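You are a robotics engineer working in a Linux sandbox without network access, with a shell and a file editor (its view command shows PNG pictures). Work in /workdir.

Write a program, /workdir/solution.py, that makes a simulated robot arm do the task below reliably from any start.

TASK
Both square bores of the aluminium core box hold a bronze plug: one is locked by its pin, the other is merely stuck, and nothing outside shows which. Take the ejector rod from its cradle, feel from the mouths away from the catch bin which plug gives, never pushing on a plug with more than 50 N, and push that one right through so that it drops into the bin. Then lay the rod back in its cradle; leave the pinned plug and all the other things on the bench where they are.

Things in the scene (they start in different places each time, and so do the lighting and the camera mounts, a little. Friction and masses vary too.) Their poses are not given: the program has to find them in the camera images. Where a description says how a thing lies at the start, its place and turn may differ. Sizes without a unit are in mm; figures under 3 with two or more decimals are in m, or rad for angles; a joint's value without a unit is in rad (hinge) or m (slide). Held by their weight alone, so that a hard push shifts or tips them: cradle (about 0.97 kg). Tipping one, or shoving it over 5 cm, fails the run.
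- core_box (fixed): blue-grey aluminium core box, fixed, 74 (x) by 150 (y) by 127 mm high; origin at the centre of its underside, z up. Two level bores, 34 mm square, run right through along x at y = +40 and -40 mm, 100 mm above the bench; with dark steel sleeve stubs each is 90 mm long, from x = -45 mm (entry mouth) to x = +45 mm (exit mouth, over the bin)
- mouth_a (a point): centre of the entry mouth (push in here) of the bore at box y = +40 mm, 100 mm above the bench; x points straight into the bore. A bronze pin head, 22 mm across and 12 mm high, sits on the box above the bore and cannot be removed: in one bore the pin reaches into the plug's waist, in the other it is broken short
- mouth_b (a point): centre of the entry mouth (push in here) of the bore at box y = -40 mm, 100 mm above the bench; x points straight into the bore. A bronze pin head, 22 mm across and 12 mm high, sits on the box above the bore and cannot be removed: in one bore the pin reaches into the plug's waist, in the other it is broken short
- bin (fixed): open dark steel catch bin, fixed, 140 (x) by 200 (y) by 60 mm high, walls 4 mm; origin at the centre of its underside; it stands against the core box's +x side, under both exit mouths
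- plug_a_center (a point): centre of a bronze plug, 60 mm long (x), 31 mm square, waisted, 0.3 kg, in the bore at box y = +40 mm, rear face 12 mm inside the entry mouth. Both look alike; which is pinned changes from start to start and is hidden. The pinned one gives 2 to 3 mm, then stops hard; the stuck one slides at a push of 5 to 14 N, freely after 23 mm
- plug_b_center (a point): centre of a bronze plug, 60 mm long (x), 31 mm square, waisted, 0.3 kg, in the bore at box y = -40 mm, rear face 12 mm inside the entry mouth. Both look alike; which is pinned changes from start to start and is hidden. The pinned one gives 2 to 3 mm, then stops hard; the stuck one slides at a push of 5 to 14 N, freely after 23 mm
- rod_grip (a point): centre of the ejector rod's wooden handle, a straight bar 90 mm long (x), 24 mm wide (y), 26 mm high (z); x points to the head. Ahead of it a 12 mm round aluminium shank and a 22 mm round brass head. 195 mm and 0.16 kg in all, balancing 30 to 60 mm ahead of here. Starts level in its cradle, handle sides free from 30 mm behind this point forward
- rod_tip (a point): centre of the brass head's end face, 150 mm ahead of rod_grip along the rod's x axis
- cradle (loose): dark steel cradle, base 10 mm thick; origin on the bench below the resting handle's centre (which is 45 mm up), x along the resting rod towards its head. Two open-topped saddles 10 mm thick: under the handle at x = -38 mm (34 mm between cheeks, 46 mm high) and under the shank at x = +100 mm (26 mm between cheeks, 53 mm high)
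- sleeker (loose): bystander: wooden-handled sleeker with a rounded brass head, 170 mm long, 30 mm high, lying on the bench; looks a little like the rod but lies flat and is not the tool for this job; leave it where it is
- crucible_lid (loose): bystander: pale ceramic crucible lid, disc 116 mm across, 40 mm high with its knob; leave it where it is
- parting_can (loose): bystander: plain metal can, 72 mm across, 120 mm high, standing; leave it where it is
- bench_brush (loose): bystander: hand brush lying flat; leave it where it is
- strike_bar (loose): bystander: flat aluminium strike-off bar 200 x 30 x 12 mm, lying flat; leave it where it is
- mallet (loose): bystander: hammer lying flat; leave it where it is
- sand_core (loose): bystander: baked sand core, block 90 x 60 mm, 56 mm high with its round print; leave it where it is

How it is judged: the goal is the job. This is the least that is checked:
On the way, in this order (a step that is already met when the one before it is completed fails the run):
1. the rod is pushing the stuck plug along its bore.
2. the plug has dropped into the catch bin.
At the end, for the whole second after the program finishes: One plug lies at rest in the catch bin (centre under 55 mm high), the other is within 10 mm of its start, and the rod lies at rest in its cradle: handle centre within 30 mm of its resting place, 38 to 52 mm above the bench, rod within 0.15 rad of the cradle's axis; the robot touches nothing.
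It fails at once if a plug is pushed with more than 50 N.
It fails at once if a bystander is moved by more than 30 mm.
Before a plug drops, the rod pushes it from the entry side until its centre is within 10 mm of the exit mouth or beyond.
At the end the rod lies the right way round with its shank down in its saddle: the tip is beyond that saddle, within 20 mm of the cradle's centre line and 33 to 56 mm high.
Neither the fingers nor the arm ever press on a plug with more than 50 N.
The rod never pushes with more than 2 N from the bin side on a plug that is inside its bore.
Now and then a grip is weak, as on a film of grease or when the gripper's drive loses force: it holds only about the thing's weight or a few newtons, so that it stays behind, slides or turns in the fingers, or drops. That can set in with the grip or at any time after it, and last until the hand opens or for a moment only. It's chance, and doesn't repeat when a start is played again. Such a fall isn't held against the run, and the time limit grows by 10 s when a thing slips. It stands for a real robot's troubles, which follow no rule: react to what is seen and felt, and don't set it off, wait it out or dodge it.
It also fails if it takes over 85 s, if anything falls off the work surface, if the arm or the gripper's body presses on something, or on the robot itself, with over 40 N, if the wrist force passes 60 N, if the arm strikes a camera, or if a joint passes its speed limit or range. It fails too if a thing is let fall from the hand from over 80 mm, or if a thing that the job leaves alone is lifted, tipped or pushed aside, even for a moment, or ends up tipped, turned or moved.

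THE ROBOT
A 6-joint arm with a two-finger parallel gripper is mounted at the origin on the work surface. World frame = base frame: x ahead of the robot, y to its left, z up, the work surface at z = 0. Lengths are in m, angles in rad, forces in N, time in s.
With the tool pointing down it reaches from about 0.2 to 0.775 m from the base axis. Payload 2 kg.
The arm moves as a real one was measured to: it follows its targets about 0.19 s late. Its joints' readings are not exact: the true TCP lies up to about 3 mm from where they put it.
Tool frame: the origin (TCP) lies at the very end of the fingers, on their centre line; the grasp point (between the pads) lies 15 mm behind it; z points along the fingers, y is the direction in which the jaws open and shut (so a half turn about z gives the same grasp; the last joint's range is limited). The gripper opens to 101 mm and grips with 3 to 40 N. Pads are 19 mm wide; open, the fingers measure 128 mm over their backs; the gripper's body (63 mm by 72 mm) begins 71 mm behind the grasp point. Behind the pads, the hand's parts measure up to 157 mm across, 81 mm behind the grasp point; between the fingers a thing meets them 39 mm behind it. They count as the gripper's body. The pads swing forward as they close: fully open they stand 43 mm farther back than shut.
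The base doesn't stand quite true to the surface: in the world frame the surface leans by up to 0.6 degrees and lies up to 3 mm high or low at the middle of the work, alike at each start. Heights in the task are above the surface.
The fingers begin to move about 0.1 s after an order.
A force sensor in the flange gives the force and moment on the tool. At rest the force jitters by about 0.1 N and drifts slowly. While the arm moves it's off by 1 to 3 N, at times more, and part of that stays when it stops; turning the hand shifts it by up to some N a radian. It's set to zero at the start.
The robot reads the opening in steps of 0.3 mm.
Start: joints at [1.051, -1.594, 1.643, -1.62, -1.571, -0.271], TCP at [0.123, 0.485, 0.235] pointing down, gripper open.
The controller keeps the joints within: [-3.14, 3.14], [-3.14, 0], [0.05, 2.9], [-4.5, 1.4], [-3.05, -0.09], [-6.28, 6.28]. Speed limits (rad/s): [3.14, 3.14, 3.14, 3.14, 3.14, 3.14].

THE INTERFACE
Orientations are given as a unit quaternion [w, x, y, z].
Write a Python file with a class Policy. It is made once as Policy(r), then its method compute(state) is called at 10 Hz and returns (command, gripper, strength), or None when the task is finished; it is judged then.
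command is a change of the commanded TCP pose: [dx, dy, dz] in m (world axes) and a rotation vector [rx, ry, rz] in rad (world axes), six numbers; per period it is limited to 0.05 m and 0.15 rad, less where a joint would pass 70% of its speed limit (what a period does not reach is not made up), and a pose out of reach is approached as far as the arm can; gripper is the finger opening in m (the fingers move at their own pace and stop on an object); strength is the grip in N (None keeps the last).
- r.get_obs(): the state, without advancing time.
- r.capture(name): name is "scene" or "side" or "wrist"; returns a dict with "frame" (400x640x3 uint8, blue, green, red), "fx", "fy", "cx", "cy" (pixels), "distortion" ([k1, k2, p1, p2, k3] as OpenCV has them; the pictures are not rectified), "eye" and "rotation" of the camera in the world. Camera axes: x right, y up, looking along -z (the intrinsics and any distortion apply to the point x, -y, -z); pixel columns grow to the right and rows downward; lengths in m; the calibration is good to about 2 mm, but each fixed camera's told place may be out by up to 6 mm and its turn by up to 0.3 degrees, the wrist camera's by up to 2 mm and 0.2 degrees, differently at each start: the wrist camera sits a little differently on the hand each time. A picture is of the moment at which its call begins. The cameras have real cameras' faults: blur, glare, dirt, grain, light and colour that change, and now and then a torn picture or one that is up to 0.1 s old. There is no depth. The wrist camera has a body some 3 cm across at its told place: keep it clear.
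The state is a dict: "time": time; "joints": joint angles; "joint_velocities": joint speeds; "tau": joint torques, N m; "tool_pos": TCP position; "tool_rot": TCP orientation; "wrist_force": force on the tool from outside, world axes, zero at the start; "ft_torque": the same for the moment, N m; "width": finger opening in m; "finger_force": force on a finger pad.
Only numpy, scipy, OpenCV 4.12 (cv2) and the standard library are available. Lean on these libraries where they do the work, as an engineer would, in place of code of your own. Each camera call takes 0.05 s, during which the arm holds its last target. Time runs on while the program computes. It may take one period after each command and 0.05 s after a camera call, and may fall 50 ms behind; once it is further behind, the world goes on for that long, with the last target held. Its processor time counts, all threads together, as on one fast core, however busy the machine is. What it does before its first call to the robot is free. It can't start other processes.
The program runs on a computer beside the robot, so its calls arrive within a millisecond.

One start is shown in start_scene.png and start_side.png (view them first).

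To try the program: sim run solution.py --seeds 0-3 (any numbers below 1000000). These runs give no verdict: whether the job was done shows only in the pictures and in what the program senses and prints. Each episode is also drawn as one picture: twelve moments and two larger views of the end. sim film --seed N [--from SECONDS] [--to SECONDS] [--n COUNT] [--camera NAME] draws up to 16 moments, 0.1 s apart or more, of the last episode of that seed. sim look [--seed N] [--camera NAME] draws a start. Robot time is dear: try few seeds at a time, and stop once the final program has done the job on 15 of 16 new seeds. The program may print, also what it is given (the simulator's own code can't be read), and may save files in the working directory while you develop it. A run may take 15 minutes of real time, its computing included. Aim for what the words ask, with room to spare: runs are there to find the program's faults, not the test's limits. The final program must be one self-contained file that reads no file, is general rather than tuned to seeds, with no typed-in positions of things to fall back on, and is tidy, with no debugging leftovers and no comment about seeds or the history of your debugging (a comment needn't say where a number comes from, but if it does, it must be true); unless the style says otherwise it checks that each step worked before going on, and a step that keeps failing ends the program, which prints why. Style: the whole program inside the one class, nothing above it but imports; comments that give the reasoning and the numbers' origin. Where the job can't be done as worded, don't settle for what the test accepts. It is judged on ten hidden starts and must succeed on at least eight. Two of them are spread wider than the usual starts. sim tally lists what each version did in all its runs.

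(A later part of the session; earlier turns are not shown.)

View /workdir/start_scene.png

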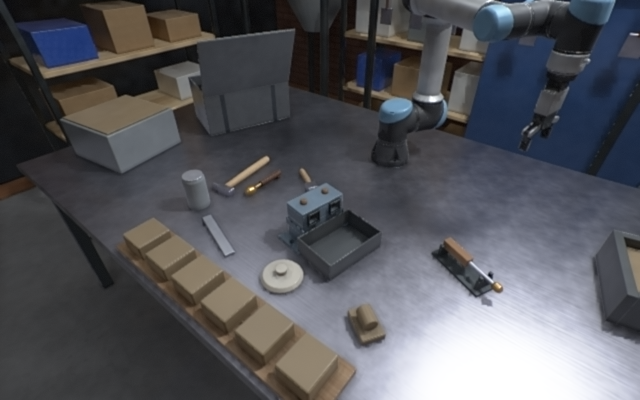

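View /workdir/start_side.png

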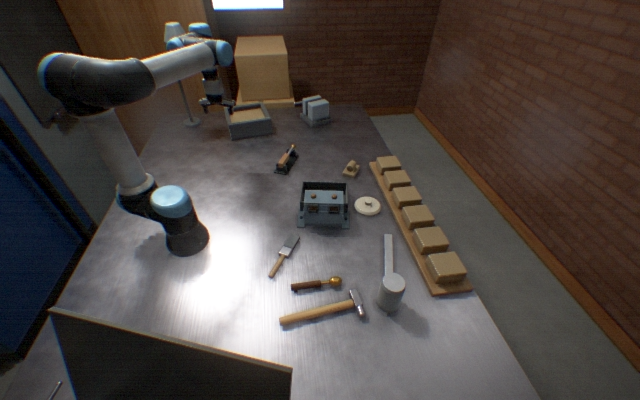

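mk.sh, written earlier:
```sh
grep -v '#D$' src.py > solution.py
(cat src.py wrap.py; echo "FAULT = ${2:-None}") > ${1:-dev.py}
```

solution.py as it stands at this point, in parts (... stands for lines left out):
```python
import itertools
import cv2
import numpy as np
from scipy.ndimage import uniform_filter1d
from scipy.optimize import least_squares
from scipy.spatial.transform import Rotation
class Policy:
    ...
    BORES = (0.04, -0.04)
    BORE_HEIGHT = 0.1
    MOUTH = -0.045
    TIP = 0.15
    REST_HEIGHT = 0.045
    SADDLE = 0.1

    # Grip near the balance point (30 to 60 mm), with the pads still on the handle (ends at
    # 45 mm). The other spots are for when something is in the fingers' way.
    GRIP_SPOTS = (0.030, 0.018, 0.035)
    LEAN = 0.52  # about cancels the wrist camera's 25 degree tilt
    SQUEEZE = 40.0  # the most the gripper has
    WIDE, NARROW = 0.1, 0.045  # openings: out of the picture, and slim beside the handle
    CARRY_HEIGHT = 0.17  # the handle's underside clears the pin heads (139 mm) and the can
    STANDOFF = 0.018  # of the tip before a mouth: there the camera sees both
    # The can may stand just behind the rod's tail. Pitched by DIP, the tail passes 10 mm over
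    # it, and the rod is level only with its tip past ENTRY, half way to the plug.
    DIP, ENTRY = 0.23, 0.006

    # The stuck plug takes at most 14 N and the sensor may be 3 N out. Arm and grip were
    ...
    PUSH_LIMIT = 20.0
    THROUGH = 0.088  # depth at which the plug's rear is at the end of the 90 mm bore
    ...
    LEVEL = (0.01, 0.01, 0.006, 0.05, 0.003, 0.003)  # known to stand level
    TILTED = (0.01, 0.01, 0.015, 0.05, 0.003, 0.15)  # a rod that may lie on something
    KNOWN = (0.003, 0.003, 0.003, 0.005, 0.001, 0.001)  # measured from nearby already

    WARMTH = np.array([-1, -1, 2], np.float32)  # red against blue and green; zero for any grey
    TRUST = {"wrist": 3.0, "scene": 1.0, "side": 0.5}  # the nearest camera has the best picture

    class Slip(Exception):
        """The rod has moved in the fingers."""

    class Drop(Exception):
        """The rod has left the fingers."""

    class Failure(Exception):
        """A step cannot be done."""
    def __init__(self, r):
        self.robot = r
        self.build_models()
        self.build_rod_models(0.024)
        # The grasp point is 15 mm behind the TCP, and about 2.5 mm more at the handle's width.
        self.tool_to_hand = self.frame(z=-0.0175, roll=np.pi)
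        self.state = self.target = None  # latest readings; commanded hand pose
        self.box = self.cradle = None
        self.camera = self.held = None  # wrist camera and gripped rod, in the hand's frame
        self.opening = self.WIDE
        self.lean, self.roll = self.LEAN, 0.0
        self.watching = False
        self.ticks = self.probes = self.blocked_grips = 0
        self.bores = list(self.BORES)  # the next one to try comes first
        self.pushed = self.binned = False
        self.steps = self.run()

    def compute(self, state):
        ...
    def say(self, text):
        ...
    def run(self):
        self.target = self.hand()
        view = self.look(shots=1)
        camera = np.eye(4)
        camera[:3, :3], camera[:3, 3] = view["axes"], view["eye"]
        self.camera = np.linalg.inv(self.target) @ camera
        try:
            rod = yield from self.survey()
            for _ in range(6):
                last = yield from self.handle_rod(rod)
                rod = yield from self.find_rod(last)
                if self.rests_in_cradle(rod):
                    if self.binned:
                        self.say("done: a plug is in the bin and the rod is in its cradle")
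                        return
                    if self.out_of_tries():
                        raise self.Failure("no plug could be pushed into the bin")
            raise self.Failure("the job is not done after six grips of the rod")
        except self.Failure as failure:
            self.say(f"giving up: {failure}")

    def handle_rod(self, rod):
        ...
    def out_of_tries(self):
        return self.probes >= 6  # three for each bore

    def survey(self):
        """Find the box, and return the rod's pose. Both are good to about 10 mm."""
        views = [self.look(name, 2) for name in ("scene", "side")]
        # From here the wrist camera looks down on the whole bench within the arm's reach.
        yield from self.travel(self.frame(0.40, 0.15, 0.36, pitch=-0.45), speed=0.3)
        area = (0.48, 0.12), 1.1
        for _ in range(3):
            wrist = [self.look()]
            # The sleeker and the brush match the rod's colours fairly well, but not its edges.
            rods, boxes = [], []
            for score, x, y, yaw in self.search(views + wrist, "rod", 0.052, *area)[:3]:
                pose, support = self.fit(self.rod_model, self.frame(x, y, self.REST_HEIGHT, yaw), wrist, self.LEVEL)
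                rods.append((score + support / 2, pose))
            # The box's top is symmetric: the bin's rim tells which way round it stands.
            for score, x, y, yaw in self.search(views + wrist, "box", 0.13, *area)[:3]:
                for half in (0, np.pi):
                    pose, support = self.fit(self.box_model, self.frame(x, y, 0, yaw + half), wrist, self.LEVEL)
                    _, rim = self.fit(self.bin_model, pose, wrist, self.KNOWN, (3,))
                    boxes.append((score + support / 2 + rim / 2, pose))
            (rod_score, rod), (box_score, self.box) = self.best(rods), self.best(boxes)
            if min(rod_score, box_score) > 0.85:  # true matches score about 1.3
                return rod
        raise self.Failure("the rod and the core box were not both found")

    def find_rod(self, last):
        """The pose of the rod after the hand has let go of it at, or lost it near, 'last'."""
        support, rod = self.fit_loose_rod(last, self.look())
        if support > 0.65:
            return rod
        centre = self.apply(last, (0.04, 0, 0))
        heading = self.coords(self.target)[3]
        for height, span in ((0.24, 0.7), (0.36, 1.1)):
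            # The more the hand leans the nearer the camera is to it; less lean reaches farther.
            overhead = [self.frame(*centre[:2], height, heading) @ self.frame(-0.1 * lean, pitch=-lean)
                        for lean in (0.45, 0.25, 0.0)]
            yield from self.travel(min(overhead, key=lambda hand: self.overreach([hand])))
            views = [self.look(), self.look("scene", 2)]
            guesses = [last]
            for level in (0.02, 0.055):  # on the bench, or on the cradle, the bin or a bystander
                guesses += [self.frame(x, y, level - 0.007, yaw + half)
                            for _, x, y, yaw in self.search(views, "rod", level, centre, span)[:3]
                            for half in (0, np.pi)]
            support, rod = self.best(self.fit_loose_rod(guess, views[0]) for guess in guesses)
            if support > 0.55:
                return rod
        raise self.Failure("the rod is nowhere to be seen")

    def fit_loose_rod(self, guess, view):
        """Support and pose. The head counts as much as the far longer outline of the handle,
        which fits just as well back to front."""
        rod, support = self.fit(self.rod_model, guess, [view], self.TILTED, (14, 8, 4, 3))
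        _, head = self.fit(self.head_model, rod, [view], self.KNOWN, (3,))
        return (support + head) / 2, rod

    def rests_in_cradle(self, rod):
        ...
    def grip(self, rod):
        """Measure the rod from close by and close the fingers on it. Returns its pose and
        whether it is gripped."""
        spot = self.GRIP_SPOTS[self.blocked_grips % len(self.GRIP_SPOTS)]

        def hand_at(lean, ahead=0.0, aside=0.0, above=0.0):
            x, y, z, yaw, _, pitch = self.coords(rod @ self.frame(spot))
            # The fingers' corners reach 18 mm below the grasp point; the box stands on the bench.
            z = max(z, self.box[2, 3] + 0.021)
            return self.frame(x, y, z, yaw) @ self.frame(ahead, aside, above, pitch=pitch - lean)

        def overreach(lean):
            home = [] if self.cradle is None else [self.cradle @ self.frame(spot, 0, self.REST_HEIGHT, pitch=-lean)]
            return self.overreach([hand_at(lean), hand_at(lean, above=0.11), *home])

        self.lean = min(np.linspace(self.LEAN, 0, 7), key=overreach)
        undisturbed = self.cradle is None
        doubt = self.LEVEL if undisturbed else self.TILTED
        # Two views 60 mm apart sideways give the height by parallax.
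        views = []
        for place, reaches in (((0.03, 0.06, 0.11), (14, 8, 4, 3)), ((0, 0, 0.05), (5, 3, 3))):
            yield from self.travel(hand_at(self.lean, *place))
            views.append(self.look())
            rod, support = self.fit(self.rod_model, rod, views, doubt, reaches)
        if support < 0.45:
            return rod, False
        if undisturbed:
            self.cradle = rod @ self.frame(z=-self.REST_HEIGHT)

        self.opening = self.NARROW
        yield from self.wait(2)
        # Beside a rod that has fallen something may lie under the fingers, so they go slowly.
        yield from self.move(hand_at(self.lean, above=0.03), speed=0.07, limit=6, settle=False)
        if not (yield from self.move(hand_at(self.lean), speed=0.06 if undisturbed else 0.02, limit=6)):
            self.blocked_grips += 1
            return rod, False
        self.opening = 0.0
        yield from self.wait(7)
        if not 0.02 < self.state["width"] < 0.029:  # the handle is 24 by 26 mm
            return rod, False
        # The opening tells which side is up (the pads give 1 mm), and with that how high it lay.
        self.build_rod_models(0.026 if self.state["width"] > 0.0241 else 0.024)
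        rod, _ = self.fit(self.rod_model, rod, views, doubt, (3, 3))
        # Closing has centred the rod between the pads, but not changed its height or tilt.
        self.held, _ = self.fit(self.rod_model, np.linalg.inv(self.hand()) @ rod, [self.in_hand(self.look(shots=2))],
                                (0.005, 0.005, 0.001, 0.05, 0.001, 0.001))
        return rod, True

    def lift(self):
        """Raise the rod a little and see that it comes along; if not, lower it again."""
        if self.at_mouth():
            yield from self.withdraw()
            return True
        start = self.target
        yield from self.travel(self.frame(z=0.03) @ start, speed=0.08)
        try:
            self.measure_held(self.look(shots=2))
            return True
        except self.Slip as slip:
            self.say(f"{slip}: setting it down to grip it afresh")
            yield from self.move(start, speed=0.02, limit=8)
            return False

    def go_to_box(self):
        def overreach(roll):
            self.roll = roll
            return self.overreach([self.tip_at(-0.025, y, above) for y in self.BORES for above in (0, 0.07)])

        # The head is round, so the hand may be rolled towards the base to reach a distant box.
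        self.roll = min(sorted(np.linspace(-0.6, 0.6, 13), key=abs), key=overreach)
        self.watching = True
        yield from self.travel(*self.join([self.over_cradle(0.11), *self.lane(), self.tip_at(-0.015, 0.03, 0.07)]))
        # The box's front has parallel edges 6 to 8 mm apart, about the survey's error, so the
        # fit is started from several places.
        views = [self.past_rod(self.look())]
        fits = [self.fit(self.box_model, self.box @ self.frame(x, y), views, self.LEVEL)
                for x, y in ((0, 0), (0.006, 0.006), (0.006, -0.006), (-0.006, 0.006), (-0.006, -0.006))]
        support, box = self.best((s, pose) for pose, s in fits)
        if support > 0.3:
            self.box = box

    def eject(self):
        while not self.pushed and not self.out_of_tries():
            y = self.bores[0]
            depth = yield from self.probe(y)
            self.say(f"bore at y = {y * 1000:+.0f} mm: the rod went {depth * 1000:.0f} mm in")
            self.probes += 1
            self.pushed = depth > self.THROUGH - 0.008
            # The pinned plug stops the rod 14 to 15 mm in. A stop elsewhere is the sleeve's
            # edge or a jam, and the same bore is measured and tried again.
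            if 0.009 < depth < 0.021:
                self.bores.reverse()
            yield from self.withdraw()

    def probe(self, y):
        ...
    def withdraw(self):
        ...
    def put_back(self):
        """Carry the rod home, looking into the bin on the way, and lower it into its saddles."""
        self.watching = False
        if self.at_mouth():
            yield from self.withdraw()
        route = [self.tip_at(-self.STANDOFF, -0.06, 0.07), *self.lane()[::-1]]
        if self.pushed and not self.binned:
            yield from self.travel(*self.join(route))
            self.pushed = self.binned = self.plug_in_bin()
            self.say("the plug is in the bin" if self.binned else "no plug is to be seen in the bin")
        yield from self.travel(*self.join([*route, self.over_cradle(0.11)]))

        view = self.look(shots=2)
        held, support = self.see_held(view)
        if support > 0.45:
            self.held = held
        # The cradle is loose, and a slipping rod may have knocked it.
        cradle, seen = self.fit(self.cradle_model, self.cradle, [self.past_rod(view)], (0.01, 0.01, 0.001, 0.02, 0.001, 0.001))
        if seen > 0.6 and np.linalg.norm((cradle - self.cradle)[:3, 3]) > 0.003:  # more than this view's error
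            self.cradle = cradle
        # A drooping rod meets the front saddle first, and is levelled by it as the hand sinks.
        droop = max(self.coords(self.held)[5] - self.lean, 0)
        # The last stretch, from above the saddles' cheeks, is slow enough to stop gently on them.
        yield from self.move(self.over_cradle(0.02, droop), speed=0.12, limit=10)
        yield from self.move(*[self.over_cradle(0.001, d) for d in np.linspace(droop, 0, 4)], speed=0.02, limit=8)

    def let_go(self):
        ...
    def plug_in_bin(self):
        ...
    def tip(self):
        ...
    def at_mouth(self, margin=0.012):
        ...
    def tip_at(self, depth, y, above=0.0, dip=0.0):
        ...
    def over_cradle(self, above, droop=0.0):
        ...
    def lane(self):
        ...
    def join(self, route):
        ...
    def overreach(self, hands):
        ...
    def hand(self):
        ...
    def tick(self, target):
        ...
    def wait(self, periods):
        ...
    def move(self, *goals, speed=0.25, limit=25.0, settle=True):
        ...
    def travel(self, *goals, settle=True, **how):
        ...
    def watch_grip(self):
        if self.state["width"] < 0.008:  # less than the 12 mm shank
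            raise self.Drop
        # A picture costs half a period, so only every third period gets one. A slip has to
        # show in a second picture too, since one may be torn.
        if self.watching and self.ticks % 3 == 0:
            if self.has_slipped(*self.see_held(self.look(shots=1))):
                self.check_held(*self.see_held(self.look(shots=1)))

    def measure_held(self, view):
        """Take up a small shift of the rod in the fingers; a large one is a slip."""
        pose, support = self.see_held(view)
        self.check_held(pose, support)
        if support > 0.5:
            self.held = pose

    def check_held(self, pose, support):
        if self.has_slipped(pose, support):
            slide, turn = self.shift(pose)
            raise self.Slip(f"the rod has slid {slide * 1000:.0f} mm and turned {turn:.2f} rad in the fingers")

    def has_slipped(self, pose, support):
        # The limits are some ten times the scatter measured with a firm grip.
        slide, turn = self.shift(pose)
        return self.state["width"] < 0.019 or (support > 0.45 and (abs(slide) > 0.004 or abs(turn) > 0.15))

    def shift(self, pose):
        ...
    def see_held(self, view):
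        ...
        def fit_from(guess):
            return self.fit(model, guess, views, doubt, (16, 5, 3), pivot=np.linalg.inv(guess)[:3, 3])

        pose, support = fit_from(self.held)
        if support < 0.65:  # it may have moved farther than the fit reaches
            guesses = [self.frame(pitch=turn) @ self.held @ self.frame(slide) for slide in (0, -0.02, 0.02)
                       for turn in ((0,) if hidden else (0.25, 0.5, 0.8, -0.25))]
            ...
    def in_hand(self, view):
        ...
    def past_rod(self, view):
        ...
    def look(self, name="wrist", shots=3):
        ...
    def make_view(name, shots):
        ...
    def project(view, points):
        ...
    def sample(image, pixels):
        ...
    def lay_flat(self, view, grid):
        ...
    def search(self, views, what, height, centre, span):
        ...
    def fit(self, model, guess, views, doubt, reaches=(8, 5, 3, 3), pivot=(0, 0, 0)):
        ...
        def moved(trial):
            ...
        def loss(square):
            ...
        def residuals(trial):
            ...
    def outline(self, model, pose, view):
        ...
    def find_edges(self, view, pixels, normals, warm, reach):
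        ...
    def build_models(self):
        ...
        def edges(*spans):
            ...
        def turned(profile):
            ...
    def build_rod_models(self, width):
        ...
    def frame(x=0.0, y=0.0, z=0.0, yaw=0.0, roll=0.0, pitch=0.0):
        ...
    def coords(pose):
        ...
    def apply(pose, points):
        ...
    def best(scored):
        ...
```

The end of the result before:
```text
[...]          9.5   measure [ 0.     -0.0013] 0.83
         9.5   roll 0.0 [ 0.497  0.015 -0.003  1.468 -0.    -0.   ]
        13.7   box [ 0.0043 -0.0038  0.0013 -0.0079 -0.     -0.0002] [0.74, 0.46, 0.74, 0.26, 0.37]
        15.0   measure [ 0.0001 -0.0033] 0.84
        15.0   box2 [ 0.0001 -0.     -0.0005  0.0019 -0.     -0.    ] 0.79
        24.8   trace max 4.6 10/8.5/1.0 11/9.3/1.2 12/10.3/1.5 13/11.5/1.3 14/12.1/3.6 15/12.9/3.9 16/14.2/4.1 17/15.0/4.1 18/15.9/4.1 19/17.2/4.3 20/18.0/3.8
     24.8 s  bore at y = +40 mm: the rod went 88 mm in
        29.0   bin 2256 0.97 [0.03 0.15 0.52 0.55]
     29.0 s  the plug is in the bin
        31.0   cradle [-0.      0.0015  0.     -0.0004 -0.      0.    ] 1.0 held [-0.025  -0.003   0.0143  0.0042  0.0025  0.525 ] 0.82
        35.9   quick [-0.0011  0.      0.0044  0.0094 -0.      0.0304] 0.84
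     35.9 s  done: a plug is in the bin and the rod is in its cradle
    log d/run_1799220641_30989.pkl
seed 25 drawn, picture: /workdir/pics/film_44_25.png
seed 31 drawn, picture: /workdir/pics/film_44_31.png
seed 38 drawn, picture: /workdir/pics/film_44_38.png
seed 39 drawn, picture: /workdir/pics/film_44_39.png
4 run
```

```bash
cd /workdir; python3 - <<'E'
s=open('src.py').read()
def rep(a,b):
    global s
    assert s.count(a)==1,a
    s=s.replace(a,b)
rep("self.frame(0.40, 0.15, 0.36, pitch=-0.45)","self.frame(0.35, 0.14, 0.42, pitch=-0.47)")
rep("        # From here the wrist camera looks down on the whole bench within the arm's reach.\n","        # From here the wrist camera sees the bench from about 0.27 to 0.75 m ahead of the base.\n")
rep('''                pose, support = self.fit(self.rod_model, self.frame(x, y, self.REST_HEIGHT, yaw), wrist, self.LEVEL)
''','''                support, pose = self.fit_rod(self.frame(x, y, self.REST_HEIGHT, yaw), wrist[0], self.LEVEL)
''')
rep("def fit_loose_rod(self, guess, view):","def fit_rod(self, guess, view, doubt=TILTED):")
rep("guess, [view], self.TILTED, (14, 8, 4, 3))","guess, [view], doubt, (14, 8, 4, 3))")
s=s.replace("fit_loose_rod","fit_rod")
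rep('''        if support < 0.45:
            return rod, False''','''        if support < (0.55 if undisturbed else 0.45):  # the rod in its cradle gets about 0.85
            return rod, False''')
i=s.index("        yield from self.travel(*self.join([self.over_cradle(0.11), *self.lane()");j=s.index("    def eject")
s=s[:i]+'''        yield from self.travel(*self.join([self.over_cradle(0.11), *self.lane(), self.tip_at(-0.015, 0.03, 0.07)]))
        # The box's front has parallel edges 6 to 8 mm apart, about the survey's error, so the
        # fit is started from several places: right ones get a support of about 0.7, wrong ones
        # 0.3. If glare or dirt spoils the picture, the hand moves over for another.
        fits = []
        for y in (0.03, -0.02, 0.07):
            if fits:
                yield from self.travel(self.tip_at(-0.015, y, 0.07))
            views = [self.past_rod(self.look())]
            fits += [self.fit(self.box_model, self.box @ self.frame(*start), views, self.LEVEL)[::-1]
                     for start in itertools.product((0, 0.007, -0.007), repeat=2)]
            support, box = self.best(fits)
            self.dbg("box", self.coords(np.linalg.inv(self.box) @ box).round(4), [round(float(s), 2) for s, _ in fits])  #D
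            if support > 0.5:
                break
        if support < 0.3:
            raise self.Failure("the core box could not be measured")
        self.box = box

'''+s[j:]
rep("self.ticks = self.probes = self.blocked_grips = 0","self.ticks = self.probes = self.passes = self.blocked_grips = 0")
rep("        return self.probes >= 6  # three for each bore","        \"\"\"Three probes of each bore, or twice right through one, is all that can be of use.\"\"\"\n        return self.probes >= 6 or self.passes >= 2")
rep('''            self.pushed = depth > self.THROUGH - 0.008
''','''            self.pushed = depth > self.THROUGH - 0.008
            self.passes += self.pushed
''')
rep('raise self.Failure("no plug could be pushed into the bin")','raise self.Failure("no plug is seen in the bin" if self.passes else "neither plug gives")')
open('src.py','w').write(s)
E
sh mk.sh f1.py; sed -i 's/span - 0.77/span - 0.66/' f1.py
sh mk.sh f2.py "('weak','s.watching and y>.13 and x<.15')"; sed -i 's/GRIP_SPOTS = (0.030, 0.018, 0.035)/GRIP_SPOTS = (0.030, -0.01, 0.035)/; s/self.blocked_grips % len(self.GRIP_SPOTS)/1 if self.cradle is None else 0/' f2.py
sh mk.sh f3.py "('drop','abs(y)<.06 and abs(z-.1)<.01 and .05>x>.025')"
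sh mk.sh f4.py "('weak','True')"; sed -i 's/GRIP_SPOTS = (0.030, 0.018, 0.035)/GRIP_SPOTS = (0.030, -0.01, 0.035)/; s/self.blocked_grips % len(self.GRIP_SPOTS)/1 if self.cradle is None else 0/' f4.py
sim run f1.py --seeds 22 > o1 & sim run f2.py --seeds 41 > o2 & sim run f3.py --seeds 42 >o3 & sim run f4.py --seeds 43 > o4; wait; cat o1 o2 o3 o4 | grep -v -e trace
```

```text
seed 22: ran (37.43 s, 0.53 s of it while the program computed)
  peaks (forces smoothed over 0.04 s; joint_speed as a share of its limit): {'wrist_N': 3.42, 'joint_speed': 0.41}
  printed:
         2.2   survey [1.29 0.88 0.88] [1.49 1.08 0.68 0.75 0.72 0.63]
         5.7   rod [ 0.3952  0.273   0.0412  1.0347 -0.0001  0.0003] 0.85 lean 0.52
         8.4   grip 0.02332 35.37005424499512
         8.4   refit [ 0.3953  0.2732  0.0407  1.034  -0.0002  0.0006] 0.86
         8.4   held0 [-0.0254 -0.0023  0.0138  0.0043  0.0026  0.5207] 0.8
         9.4   measure [-0.      0.0016] 0.84
         9.4   roll -0.5 [ 0.623 -0.075 -0.004  1.641  0.    -0.   ]
        13.7   box [ 0.0036 -0.0063  0.0016 -0.0088 -0.0002 -0.0004] [0.72, 0.39, 0.71, 0.71, 0.36, 0.7, 0.38, 0.38, 0.42]
        15.1   measure [-0.0001 -0.0134] 0.81
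        15.1   box2 [-0.0002  0.0002 -0.0003  0.0012 -0.0001 -0.0001] 0.81
     24.8 s  bore at y = +40 mm: the rod went 88 mm in
        29.1   bin 1792 0.97 [0.02 0.1  0.26 0.33]
     29.1 s  the plug is in the bin
        31.1   cradle [ 0.0005  0.0013  0.     -0.0004 -0.     -0.    ] 0.79 held [-0.0253 -0.0023  0.0139  0.0036  0.0022  0.5239] 0.83
        36.0   quick [-0.0005 -0.0001 -0.001   0.0095 -0.      0.003 ] 0.84
     36.0 s  done: a plug is in the bin and the rod is in its cradle
    log d/run_1799220866_17990.pkl
seed 22 drawn, picture: /workdir/pics/film_48_22.png
1 run
seed 41: ran (66.58 s, 2.12 s of it while the program computed)
  peaks (forces smoothed over 0.04 s; joint_speed as a share of its limit): {'wrist_N': 9.93, 'joint_speed': 0.61}
  printed:
         2.2   survey [1.18 0.76 0.7 ] [1.68 1.08 0.66 0.79 0.5  0.5 ]
         6.0   rod [ 0.4626  0.3887  0.0429  0.5749 -0.      0.0004] 0.85 lean 0.52
         8.6   grip 0.02332 35.59301555156708
         8.6   refit [ 0.4626  0.3887  0.043   0.5749 -0.0001  0.0006] 0.86
         8.6   held0 [ 0.0098 -0.0019 -0.0057  0.0077  0.0044  0.5209] 0.89
         9.6   measure [0.     0.0075] 0.9
         9.6   roll 0.0 [ 0.466  0.053 -0.002  1.722  0.     0.   ]
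       INJECT weak 12.3
        12.7   wide 0.12 0.8735632183908046
        12.7   wide 0.11 0.6666666666666666
     12.7 s  the rod has slid 17 mm and turned 1.16 rad in the fingers: taking it back to grip it afresh
        15.8   wide 0.24 0.38235294117647056
        15.8   cradle [ 0.0005  0.0046  0.     -0.0011 -0.      0.    ] 0.81 held [ 0.0098 -0.0019 -0.0057  0.008   0.0046  0.5283] 0.38
        20.9   quick [-0.0064  0.0001  0.0001 -0.0043 -0.      0.1826] 0.18
        22.2   find [ 0.43   0.374  0.044 -2.562  0.    -0.001] [0.37, 0.42, 0.28, 0.0, 0.0, 0.15, 0.24, 0.43, 0.48, 0.0, 0.0, 0.1, 0.14]
        23.9   find [ 0.428  0.373  0.015 -2.557 -0.     0.05 ] [0.23, 0.85, 0.5, 0.11, 0.22, 0.0, 0.0, 0.35, 0.75, 0.0, 0.0, 0.13, 0.13]
        29.5   rod [ 0.4262  0.3743  0.0457 -2.5678 -0.0027  0.2628] 0.84 lean 0.52
        33.0   grip 0.02332 35.210214257240295
        33.0   refit [ 0.4261  0.3741  0.0477 -2.5684 -0.0028  0.2733] 0.86
        33.0   held0 [-0.0246 -0.0013  0.016  -0.0077 -0.0078  0.5303] 0.85
        34.0   measure [0.0001 0.0025] 0.85
        34.0   roll 0.0 [ 0.466  0.053 -0.002  1.722  0.     0.   ]
        39.0   box [ 0.0045 -0.0042  0.0002 -0.0027 -0.0001 -0.0002] [0.71, 0.34, 0.71, 0.7, 0.34, 0.71, 0.38, 0.24, 0.39]
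        40.4   measure [-0.0001 -0.0011] 0.85
        40.4   box2 [ 0.0001  0.0003  0.0006  0.003  -0.0001 -0.    ] 0.67
     50.1 s  bore at y = +40 mm: the rod went 88 mm in
        54.4   bin 2332 0.97 [0.03 0.15 0.51 0.6 ]
     54.4 s  the plug is in the bin
        60.2   cradle [-0.0003 -0.003   0.     -0.0025  0.     -0.    ] 0.79 held [-0.0245 -0.0019  0.0161  0.0001 -0.0032  0.5408] 0.86
        63.0   blocked [-2.6 -2.2 10.2]
        65.1   quick [ 0.0001  0.0004  0.0037 -0.0011  0.      0.0278] 0.85
     65.1 s  done: a plug is in the bin and the rod is in its cradle
    log d/run_1799220867_17986.pkl
seed 41 drawn, picture: /workdir/pics/film_46_41.png
1 run
seed 42: ran (69.51 s, 2.91 s of it while the program computed)
  peaks (forces smoothed over 0.04 s; joint_speed as a share of its limit): {'wrist_N': 24.18, 'joint_speed': 0.68}
  printed:
         2.2   survey [1.24 0.86 0.73] [1.4  1.09 0.51 0.55 0.76 0.71]
         5.8   rod [0.3569 0.3366 0.0414 0.5175 0.     0.0003] 0.87 lean 0.52
         8.6   grip 0.023585 13.182583451271057
         8.6   refit [0.357  0.3366 0.0411 0.5168 0.     0.0004] 0.87
         8.6   held0 [-0.0257 -0.0013  0.0144  0.0023  0.0014  0.5204] 0.79
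         9.6   wide 0.63 0.6236559139784946
         9.6   measure [0.003  0.1479] 0.63
         9.6   roll 0.0 [ 0.52   0.072 -0.003  1.658  0.     0.   ]
        10.0   wide 0.64 0.6236559139784946
        10.5   wide 0.65 0.6153846153846154
        11.4   wide 0.64 0.5384615384615384
        12.2   wide 0.62 0.5851063829787234
        12.7   wide 0.63 0.5425531914893617
        13.2   wide 0.65 0.574468085106383
        13.7   wide 0.62 0.5280898876404494
        14.2   wide 0.62 0.4606741573033708
        14.7   wide 0.64 0.5454545454545454
        15.1   box [ 0.0032 -0.0013  0.0011 -0.002   0.0001 -0.0005] [0.72, 0.72, 0.71, 0.71, 0.71, 0.72, 0.73, 0.64, 0.74]
        15.6   wide 0.65 0.4470588235294118
        16.4   wide 0.64 0.44
        16.8   measure [ 0.0001 -0.    ] 0.66
        16.8   box2 [-0.     -0.0003 -0.0007  0.001  -0.     -0.    ] 0.89
        17.4   wide 0.65 0.47058823529411764
        18.3   wide 0.63 0.4470588235294118
        18.8   wide 0.64 0.64
        19.2   wide 0.64 0.6764705882352942
        19.5   wide 0.64 0.64
        20.2   wide 0.64 0.64
        21.3   wide 0.64 0.64
        22.0   wide 0.64 0.64
        23.7   wide 0.64 0.64
        25.1   wide 0.64 0.64
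       INJECT drop 25.7
        26.2   wide 0.64 0.6428571428571429
     26.2 s  the rod has slid 9 mm and turned -0.00 rad in the fingers: taking it back to grip it afresh
        31.5   cradle [ 0.0001  0.0021 -0.     -0.0001  0.      0.    ] 1.0 held [-0.0291 -0.0001  0.0195 -0.002  -0.0018  0.6137] 0.66
        33.2   blocked [-2.2 -1.8 11.3]
        35.3   quick [ 0.0022 -0.0016  0.      0.0085  0.      0.0059] 0.86
        37.3   rod [ 0.3597  0.3358  0.0426  0.526  -0.0009  0.0176] 0.88 lean 0.52
        41.0   grip 0.02332 35.460113883018494
        41.0   refit [ 0.3596  0.3357  0.0416  0.5261 -0.0009  0.006 ] 0.89
        41.0   held0 [-0.0263 -0.0013  0.0138  0.0037  0.0011  0.5088] 0.78
        42.0   measure [-0.0001 -0.0054] 0.84
        42.0   roll 0.0 [ 0.522  0.075 -0.002  1.657  0.    -0.001]
        46.0   box [ 0.      0.     -0.0001 -0.      0.     -0.0004] [0.69, 0.69, 0.68, 0.69, 0.7, 0.7, 0.68, 0.67, 0.42]
        47.4   measure [ 0.0003 -0.0023] 0.84
        47.4   box2 [-0.     -0.0001 -0.0001  0.0015 -0.      0.    ] 0.82
     57.1 s  bore at y = +40 mm: the rod went 88 mm in
        61.3   bin 1912 0.97 [0.02 0.09 0.45 0.5 ]
     61.3 s  the plug is in the bin
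        63.1   cradle [ 0.      0.0016  0.     -0.0001 -0.      0.    ] 0.88 held [-0.0263 -0.0013  0.0138  0.0035  0.001   0.5127] 0.85
        68.0   quick [-0.0006  0.0001  0.0028  0.0047 -0.      0.0197] 0.8
     68.0 s  done: a plug is in the bin and the rod is in its cradle
    log d/run_1799220867_17985.pkl
seed 42 drawn, picture: /workdir/pics/film_45_42.png
1 run
seed 43: ran (61.79 s, 0.94 s of it while the program computed)
  peaks (forces smoothed over 0.04 s; joint_speed as a share of its limit): {'wrist_N': 21.32, 'joint_speed': 0.65}
  printed:
         2.2   survey [1.34 0.87 0.96] [1.51 1.1  0.73 0.77 0.73 0.67]
         5.6   rod [ 0.4539  0.2439  0.0418  0.4909 -0.0001  0.0002] 0.89 lean 0.52
         8.2   grip 0.02385 7.8505852818489075
         8.2   refit [ 0.4539  0.2439  0.0419  0.4909 -0.0003  0.0003] 0.89
         8.2   held0 [ 0.0095 -0.0017 -0.0054 -0.0014 -0.0011  0.5203] 0.91
       INJECT weak 8.2
         9.2   measure [0.0028 0.0804] 0.68
         9.2   roll -0.10000000000000003 [ 0.561 -0.073 -0.004  1.732  0.    -0.   ]
         9.9   wide 0.52 0.95
         9.9   wide 0.52 0.9478260869565217
      9.9 s  the rod has slid -0 mm and turned 0.52 rad in the fingers: taking it back to grip it afresh
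        10.9   wide 0.21 0.8888888888888888
        10.9   cradle [ 0.      0.0004  0.0001 -0.0021  0.     -0.    ] 0.81 held [ 0.0013 -0.0015 -0.0072 -0.0018 -0.0023  1.269 ] 0.89
        17.4   blocked [-0.7 -1.2  8.4]
        19.4   quick [ 0.0048 -0.0001  0.0017 -0.001  -0.      0.0128] 0.85
        21.6   rod [ 0.4577  0.246   0.0446  0.4891 -0.0001  0.0226] 0.91 lean 0.52
        25.3   grip 0.023055 35.379483103752136
        25.3   refit [ 0.4577  0.246   0.0444  0.4891 -0.0001  0.022 ] 0.91
        25.3   held0 [-0.0257 -0.0016  0.0144 -0.0012 -0.0006  0.5198] 0.8
        26.3   measure [-0.     -0.0051] 0.83
        26.3   roll 0.0 [ 0.561 -0.073 -0.004  1.732  0.    -0.   ]
        30.5   box [ 0.0059 -0.0043  0.0017 -0.0081 -0.     -0.0003] [0.61, 0.19, 0.62, 0.61, 0.33, 0.62, 0.32, 0.31, 0.33]
        31.9   measure [-0.0001  0.0025] 0.87
        31.9   box2 [ 0.0001 -0.0002  0.0014  0.0024 -0.      0.    ] 0.41
     36.6 s  bore at y = +40 mm: the rod went 14 mm in
        39.3   measure [-0.      0.0003] 0.86
        39.3   box2 [ 0.0008 -0.0003 -0.0014 -0.0021  0.     -0.0001] 0.67
     49.1 s  bore at y = -40 mm: the rod went 88 mm in
        53.6   bin 2904 0.97 [0.03 0.38 0.56 0.6 ]
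     53.6 s  the plug is in the bin
        55.5   cradle [ 0.0003  0.0005  0.     -0.     -0.     -0.    ] 0.73 held [-0.0258 -0.0016  0.0142 -0.0014 -0.0007  0.5185] 0.82
        58.2   blocked [-1.8 -0.8  7.8]
        60.3   quick [-0.      0.0002  0.0022 -0.0013  0.      0.0152] 0.85
     60.3 s  done: a plug is in the bin and the rod is in its cradle
    log d/run_1799220867_17984.pkl
seed 43 drawn, picture: /workdir/pics/film_47_43.png
1 run
```

```bash
cd /workdir; python3 - <<'E'
s=open('src.py').read()
def rep(a,b):
    global s
    assert s.count(a)==1,a
    s=s.replace(a,b)
rep('''        self.opening = 0.0
        yield from self.wait(7)
        self.dbg("grip", self.state["width"], self.state["finger_force"])  #D
        if not 0.02 < self.state["width"] < 0.029:  # the handle is 24 by 26 mm
            return rod, False
''','''        if not (yield from self.close_fingers()):
            return rod, False
''')
rep('''    def lift(self):''','''    def close_fingers(self):
        """Returns whether they hold the handle firmly. If they press too weakly they try again."""
        for _ in range(3):
            self.opening = 0.0
            yield from self.wait(7)
            self.dbg("grip", self.state["width"], self.state["finger_force"])  #D
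            if self.state["finger_force"] > self.FIRM:
                return 0.02 < self.state["width"] < 0.029  # the handle is 24 by 26 mm
            self.say(f"the fingers press with only {self.state['finger_force']:.0f} N")
            self.opening = self.NARROW
            yield from self.wait(5)
        return False

    def lift(self):''')
rep('''    SQUEEZE = 40.0  # the most the gripper has
''','''    SQUEEZE = 40.0  # the most the gripper has
    FIRM = 25.0  # a sound grip reads 35 to 45 N at the pad
''')
rep('''        # A picture costs half''','''        # Half a second of low pad force is no stray reading. A push that is under way may as
        # well go on for as long as the rod stays put.
        self.weak_ticks = self.weak_ticks + 1 if self.state["finger_force"] < self.FIRM else 0
        if self.watching and self.weak_ticks >= 5 and not self.at_mouth():
            raise self.Slip("the grip has lost its force")
        # A picture costs half''')
rep("self.ticks = self.probes","self.ticks = self.weak_ticks = self.probes")
rep('"""The rod has moved in the fingers."""','"""The rod has moved in the fingers, or they no longer hold it firmly."""')
rep('''        pose, support = self.see_held(view)
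        self.dbg("measure", np.round(self.shift(pose), 4), round(support, 2))  #D
        self.check_held(pose, support)
        if support > 0.5:
            self.held = pose

    def check_held(self, pose, support):
        if self.has_slipped(pose, support):
            slide, turn = self.shift(pose)
''','''        pose, support = self.see_held(view)
        self.dbg("measure", np.round(self.shift(pose), 4), round(support, 2))  #D
        self.check_held(pose, support)
        if support > 0.5:
            self.held = pose

    def check_held(self, pose, support):
        if self.state["width"] < 0.019:
            raise self.Slip("the handle is no longer between the pads")
        if self.has_slipped(pose, support):
            slide, turn = self.shift(pose)
            self.held = pose
''')
rep('''            if self.has_slipped(*self.see_held(self.look(shots=1))):''','''            if self.state["width"] < 0.019 or self.has_slipped(*self.see_held(self.look(shots=1))):''')
rep('''        return self.state["width"] < 0.019 or (support > 0.45 and (abs(slide) > 0.004 or abs(turn) > 0.15))''','''        return support > 0.45 and (abs(slide) > 0.004 or abs(turn) > 0.12)''')
rep("        # The limits are some ten times the scatter measured with a firm grip.\n","        # With a firm grip single pictures were measured to stray by up to 1 mm and 0.055 rad.\n")
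rep("(0.25, 0.5, 0.8, -0.25)","(0.25, 0.5, 0.8, 1.15, -0.25)")
rep("        yield from self.travel(*self.join([*route, self.over_cradle(0.11)]))","        # High enough for the head to clear the saddles even if the rod hangs straight down.\n        yield from self.travel(*self.join([*route, self.over_cradle(0.14)]))")
open('src.py','w').write(s)
E
sh mk.sh;  sh mk.sh f2.py "('weak','s.watching and y>.13 and x<.15')"; sed -i 's/GRIP_SPOTS = (0.030, 0.018, 0.035)/GRIP_SPOTS = (0.030, -0.01, 0.035)/; s/self.blocked_grips % len(self.GRIP_SPOTS)/1 if self.cradle is None else 0/' f2.py
sh mk.sh f4.py "('weak','s.passes==0 and abs(y)<.06 and abs(z-.1)<.01 and .05>x>-.02')"
sim run f2.py --seeds 41 > o2 & sim run f4.py --seeds 44 > o4 & sim run dev.py --seeds 45-46 > o1; wait; cat o2 o4 o1 | grep -v -e trace -e refit -e held0
```

```text
seed 41: ran (72.33 s, 1.97 s of it while the program computed)
  peaks (forces smoothed over 0.04 s; joint_speed as a share of its limit): {'wrist_N': 8.13, 'joint_speed': 0.61}
  printed:
         2.2   survey [1.18 0.76 0.7 ] [1.68 1.08 0.66 0.79 0.5  0.5 ]
         5.9   rod [ 0.4626  0.3887  0.0431  0.5754 -0.0001  0.0004] 0.84 lean 0.52
         8.6   grip 0.023055 35.995797514915466
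         9.6   measure [0.0006 0.0648] 0.92
         9.6   roll 0.0 [ 0.466  0.053 -0.002  1.722  0.     0.   ]
       INJECT weak 12.2
        12.7   wide 0.04 0.2159090909090909
     13.0 s  the grip has lost its force: taking it back to grip it afresh
        15.8   wide 0.11 0.24489795918367346
        15.8   cradle [ 0.0005  0.0046  0.      0.0016 -0.     -0.    ] 0.77 held [ 0.009  -0.002  -0.006   0.0017  0.0009  0.5856] 0.24
        16.5   blocked [ 2.1  1.4 10. ]
        25.3   quick [-0.0062  0.0001  0.0008 -0.0023 -0.      0.1877] 0.19
        26.6   find [ 0.437  0.378  0.045 -2.559 -0.     0.017] [0.36, 0.4, 0.38, 0.0, 0.0, 0.15, 0.29, 0.45, 0.5, 0.0, 0.0, 0.09, 0.12]
        28.3   find [ 0.435  0.378  0.015 -2.555 -0.     0.051] [0.26, 0.72, 0.28, 0.11, 0.25, 0.0, 0.0, 0.48, 0.71, 0.0, 0.0, 0.13, 0.15]
        33.8   rod [ 0.4331  0.3786  0.048  -2.5638 -0.0029  0.2768] 0.81 lean 0.52
        37.4   grip 0.02385 4.233835302293301
     37.4 s  the fingers press with only 4 N
        38.6   grip 0.02332 35.27376115322113
        39.6   measure [0.     0.0042] 0.85
        39.6   roll 0.0 [ 0.466  0.053 -0.002  1.722  0.     0.   ]
        44.5   box [ 0.0044 -0.0041  0.0006 -0.002  -0.0001 -0.0003] [0.71, 0.27, 0.7, 0.71, 0.45, 0.71, 0.39, 0.24, 0.38]
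        45.9   measure [-0.      0.0002] 0.85
        45.9   box2 [ 0.0002  0.0002  0.0005  0.0032 -0.0001  0.    ] 0.78
     55.7 s  bore at y = +40 mm: the rod went 88 mm in
        59.9   bin 2264 0.97 [0.03 0.16 0.5  0.59]
     59.9 s  the plug is in the bin
        65.7   cradle [-0.     -0.0029  0.     -0.0024 -0.     -0.    ] 0.77 held [-0.0243 -0.0019  0.0162  0.002  -0.0022  0.5433] 0.83
        68.7   blocked [-2.4 -1.4  9.4]
        70.8   quick [-0.0001  0.0004  0.0034  0.0002  0.      0.0268] 0.85
     70.8 s  done: a plug is in the bin and the rod is in its cradle
    log d/run_1799221211_10475.pkl
seed 41 drawn, picture: /workdir/pics/film_49_41.png
1 run
seed 44: ran (39.47 s, 0.62 s of it while the program computed)
  peaks (forces smoothed over 0.04 s; joint_speed as a share of its limit): {'wrist_N': 6.24, 'joint_speed': 0.48}
  printed:
         2.2   survey [1.29 0.72 0.87] [1.62 1.22 0.71 0.62 0.63 0.68]
         6.4   rod [ 0.4063  0.4784  0.0434  0.7198 -0.      0.0003] 0.8 lean 0.52
         9.1   grip 0.02332 35.65388560295105
        10.1   measure [-0.0001  0.0067] 0.84
        10.1   roll 0.0 [ 0.472  0.009  0.001  1.529 -0.     0.   ]
        14.8   box [ 0.0003 -0.0049 -0.0026  0.0082 -0.0001 -0.0001] [0.71, 0.3, 0.71, 0.71, 0.3, 0.7, 0.71, 0.34, 0.71]
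        16.2   measure [-0.     -0.0032] 0.8
        16.2   box2 [ 0.0002  0.0002  0.0014  0.0025 -0.      0.    ] 0.63
       INJECT weak 22.1
     26.0 s  bore at y = +40 mm: the rod went 88 mm in
        30.2   bin 2184 0.97 [0.06 0.13 0.41 0.48]
     30.2 s  the plug is in the bin
        32.7   cradle [ 0.0007  0.0012  0.      0.0001 -0.     -0.    ] 1.0 held [-0.0249 -0.0006  0.0156  0.0011  0.0005  0.5766] 0.85
        38.0   quick [-0.0001  0.0003  0.0016  0.0016  0.      0.0294] 0.81
     38.0 s  done: a plug is in the bin and the rod is in its cradle
    log d/run_1799221212_10480.pkl
seed 44 drawn, picture: /workdir/pics/film_51_44.png
1 run
seed 45: ran (38.76 s, 0.51 s of it while the program computed)
  peaks (forces smoothed over 0.04 s; joint_speed as a share of its limit): {'wrist_N': 4.29, 'joint_speed': 0.53}
  printed:
         2.2   survey [1.27 0.74 0.65] [1.59 1.14 0.68 0.73 0.74 0.7 ]
         6.0   rod [ 0.5206  0.2974  0.041   0.475  -0.      0.0003] 0.89 lean 0.52
         8.8   grip 0.02332 35.554195046424866
         9.8   measure [ 0.     -0.0012] 0.86
         9.8   roll 0.0 [ 0.458 -0.081 -0.005  1.719 -0.    -0.   ]
        14.5   box [ 0.0017 -0.0063 -0.0003 -0.0037 -0.0001 -0.0002] [0.61, 0.28, 0.62, 0.61, 0.27, 0.62, 0.61, 0.23, 0.62]
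        15.9   measure [-0.0002  0.0053] 0.84
        15.9   box2 [ 0.0002 -0.0004  0.0032  0.0019 -0.      0.0001] 0.33
     25.6 s  bore at y = +40 mm: the rod went 88 mm in
        29.8   bin 2196 0.97 [0.01 0.11 0.51 0.55]
     29.8 s  the plug is in the bin
        32.2   cradle [ 0.0032  0.0009  0.     -0.0004  0.     -0.    ] 0.88 held [-0.0257 -0.0016  0.0139 -0.0009 -0.0005  0.5257] 0.85
        37.3   quick [-0.0008  0.      0.0005  0.003  -0.      0.0092] 0.83
     37.3 s  done: a plug is in the bin and the rod is in its cradle
    log d/run_1799221212_10481.pkl
seed 46: ran (46.42 s, 1.12 s of it while the program computed)
  peaks (forces smoothed over 0.04 s; joint_speed as a share of its limit): {'wrist_N': 23.97, 'joint_speed': 0.62}
  printed:
         2.2   survey [1.34 0.74 0.72] [1.56 1.05 0.8  0.73 0.73 0.76]
         6.7   rod [ 0.4029  0.4119  0.044   0.4392 -0.      0.0003] 0.87 lean 0.52
         9.3   grip 0.023055 35.579527616500854
        10.3   measure [0.     0.0014] 0.83
        10.3   roll 0.0 [ 0.552  0.058 -0.003  1.624  0.     0.   ]
        14.6   box [ 0.0048 -0.0007  0.0006 -0.0073 -0.0001 -0.0003] [0.57, 0.59, 0.58, 0.58, 0.57, 0.59, 0.34, 0.32, 0.36]
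        16.0   measure [-0.0001 -0.0021] 0.8
        16.0   box2 [ 0.0003 -0.0006 -0.0013  0.0014 -0.     -0.0001] 0.49
     20.7 s  bore at y = +40 mm: the rod went 14 mm in
        23.5   measure [0.     0.0017] 0.82
        23.5   box2 [ 0.0008 -0.0001 -0.0005  0.0008 -0.     -0.0001] 0.46
     33.2 s  bore at y = -40 mm: the rod went 88 mm in
        37.8   bin 2852 0.97 [0.03 0.39 0.55 0.57]
     37.8 s  the plug is in the bin
        39.8   cradle [ 0.0041  0.0016  0.     -0.0006  0.     -0.    ] 0.88 held [-0.0256 -0.0016  0.0143  0.0022  0.0011  0.5231] 0.85
        44.9   quick [-0.0008  0.0002  0.0045  0.0047  0.      0.029 ] 0.84
     44.9 s  done: a plug is in the bin and the rod is in its cradle
    log d/run_1799221211_10479.pkl
seed 45 drawn, picture: /workdir/pics/film_52_45.png
seed 46 drawn, picture: /workdir/pics/film_52_46.png
2 run
```

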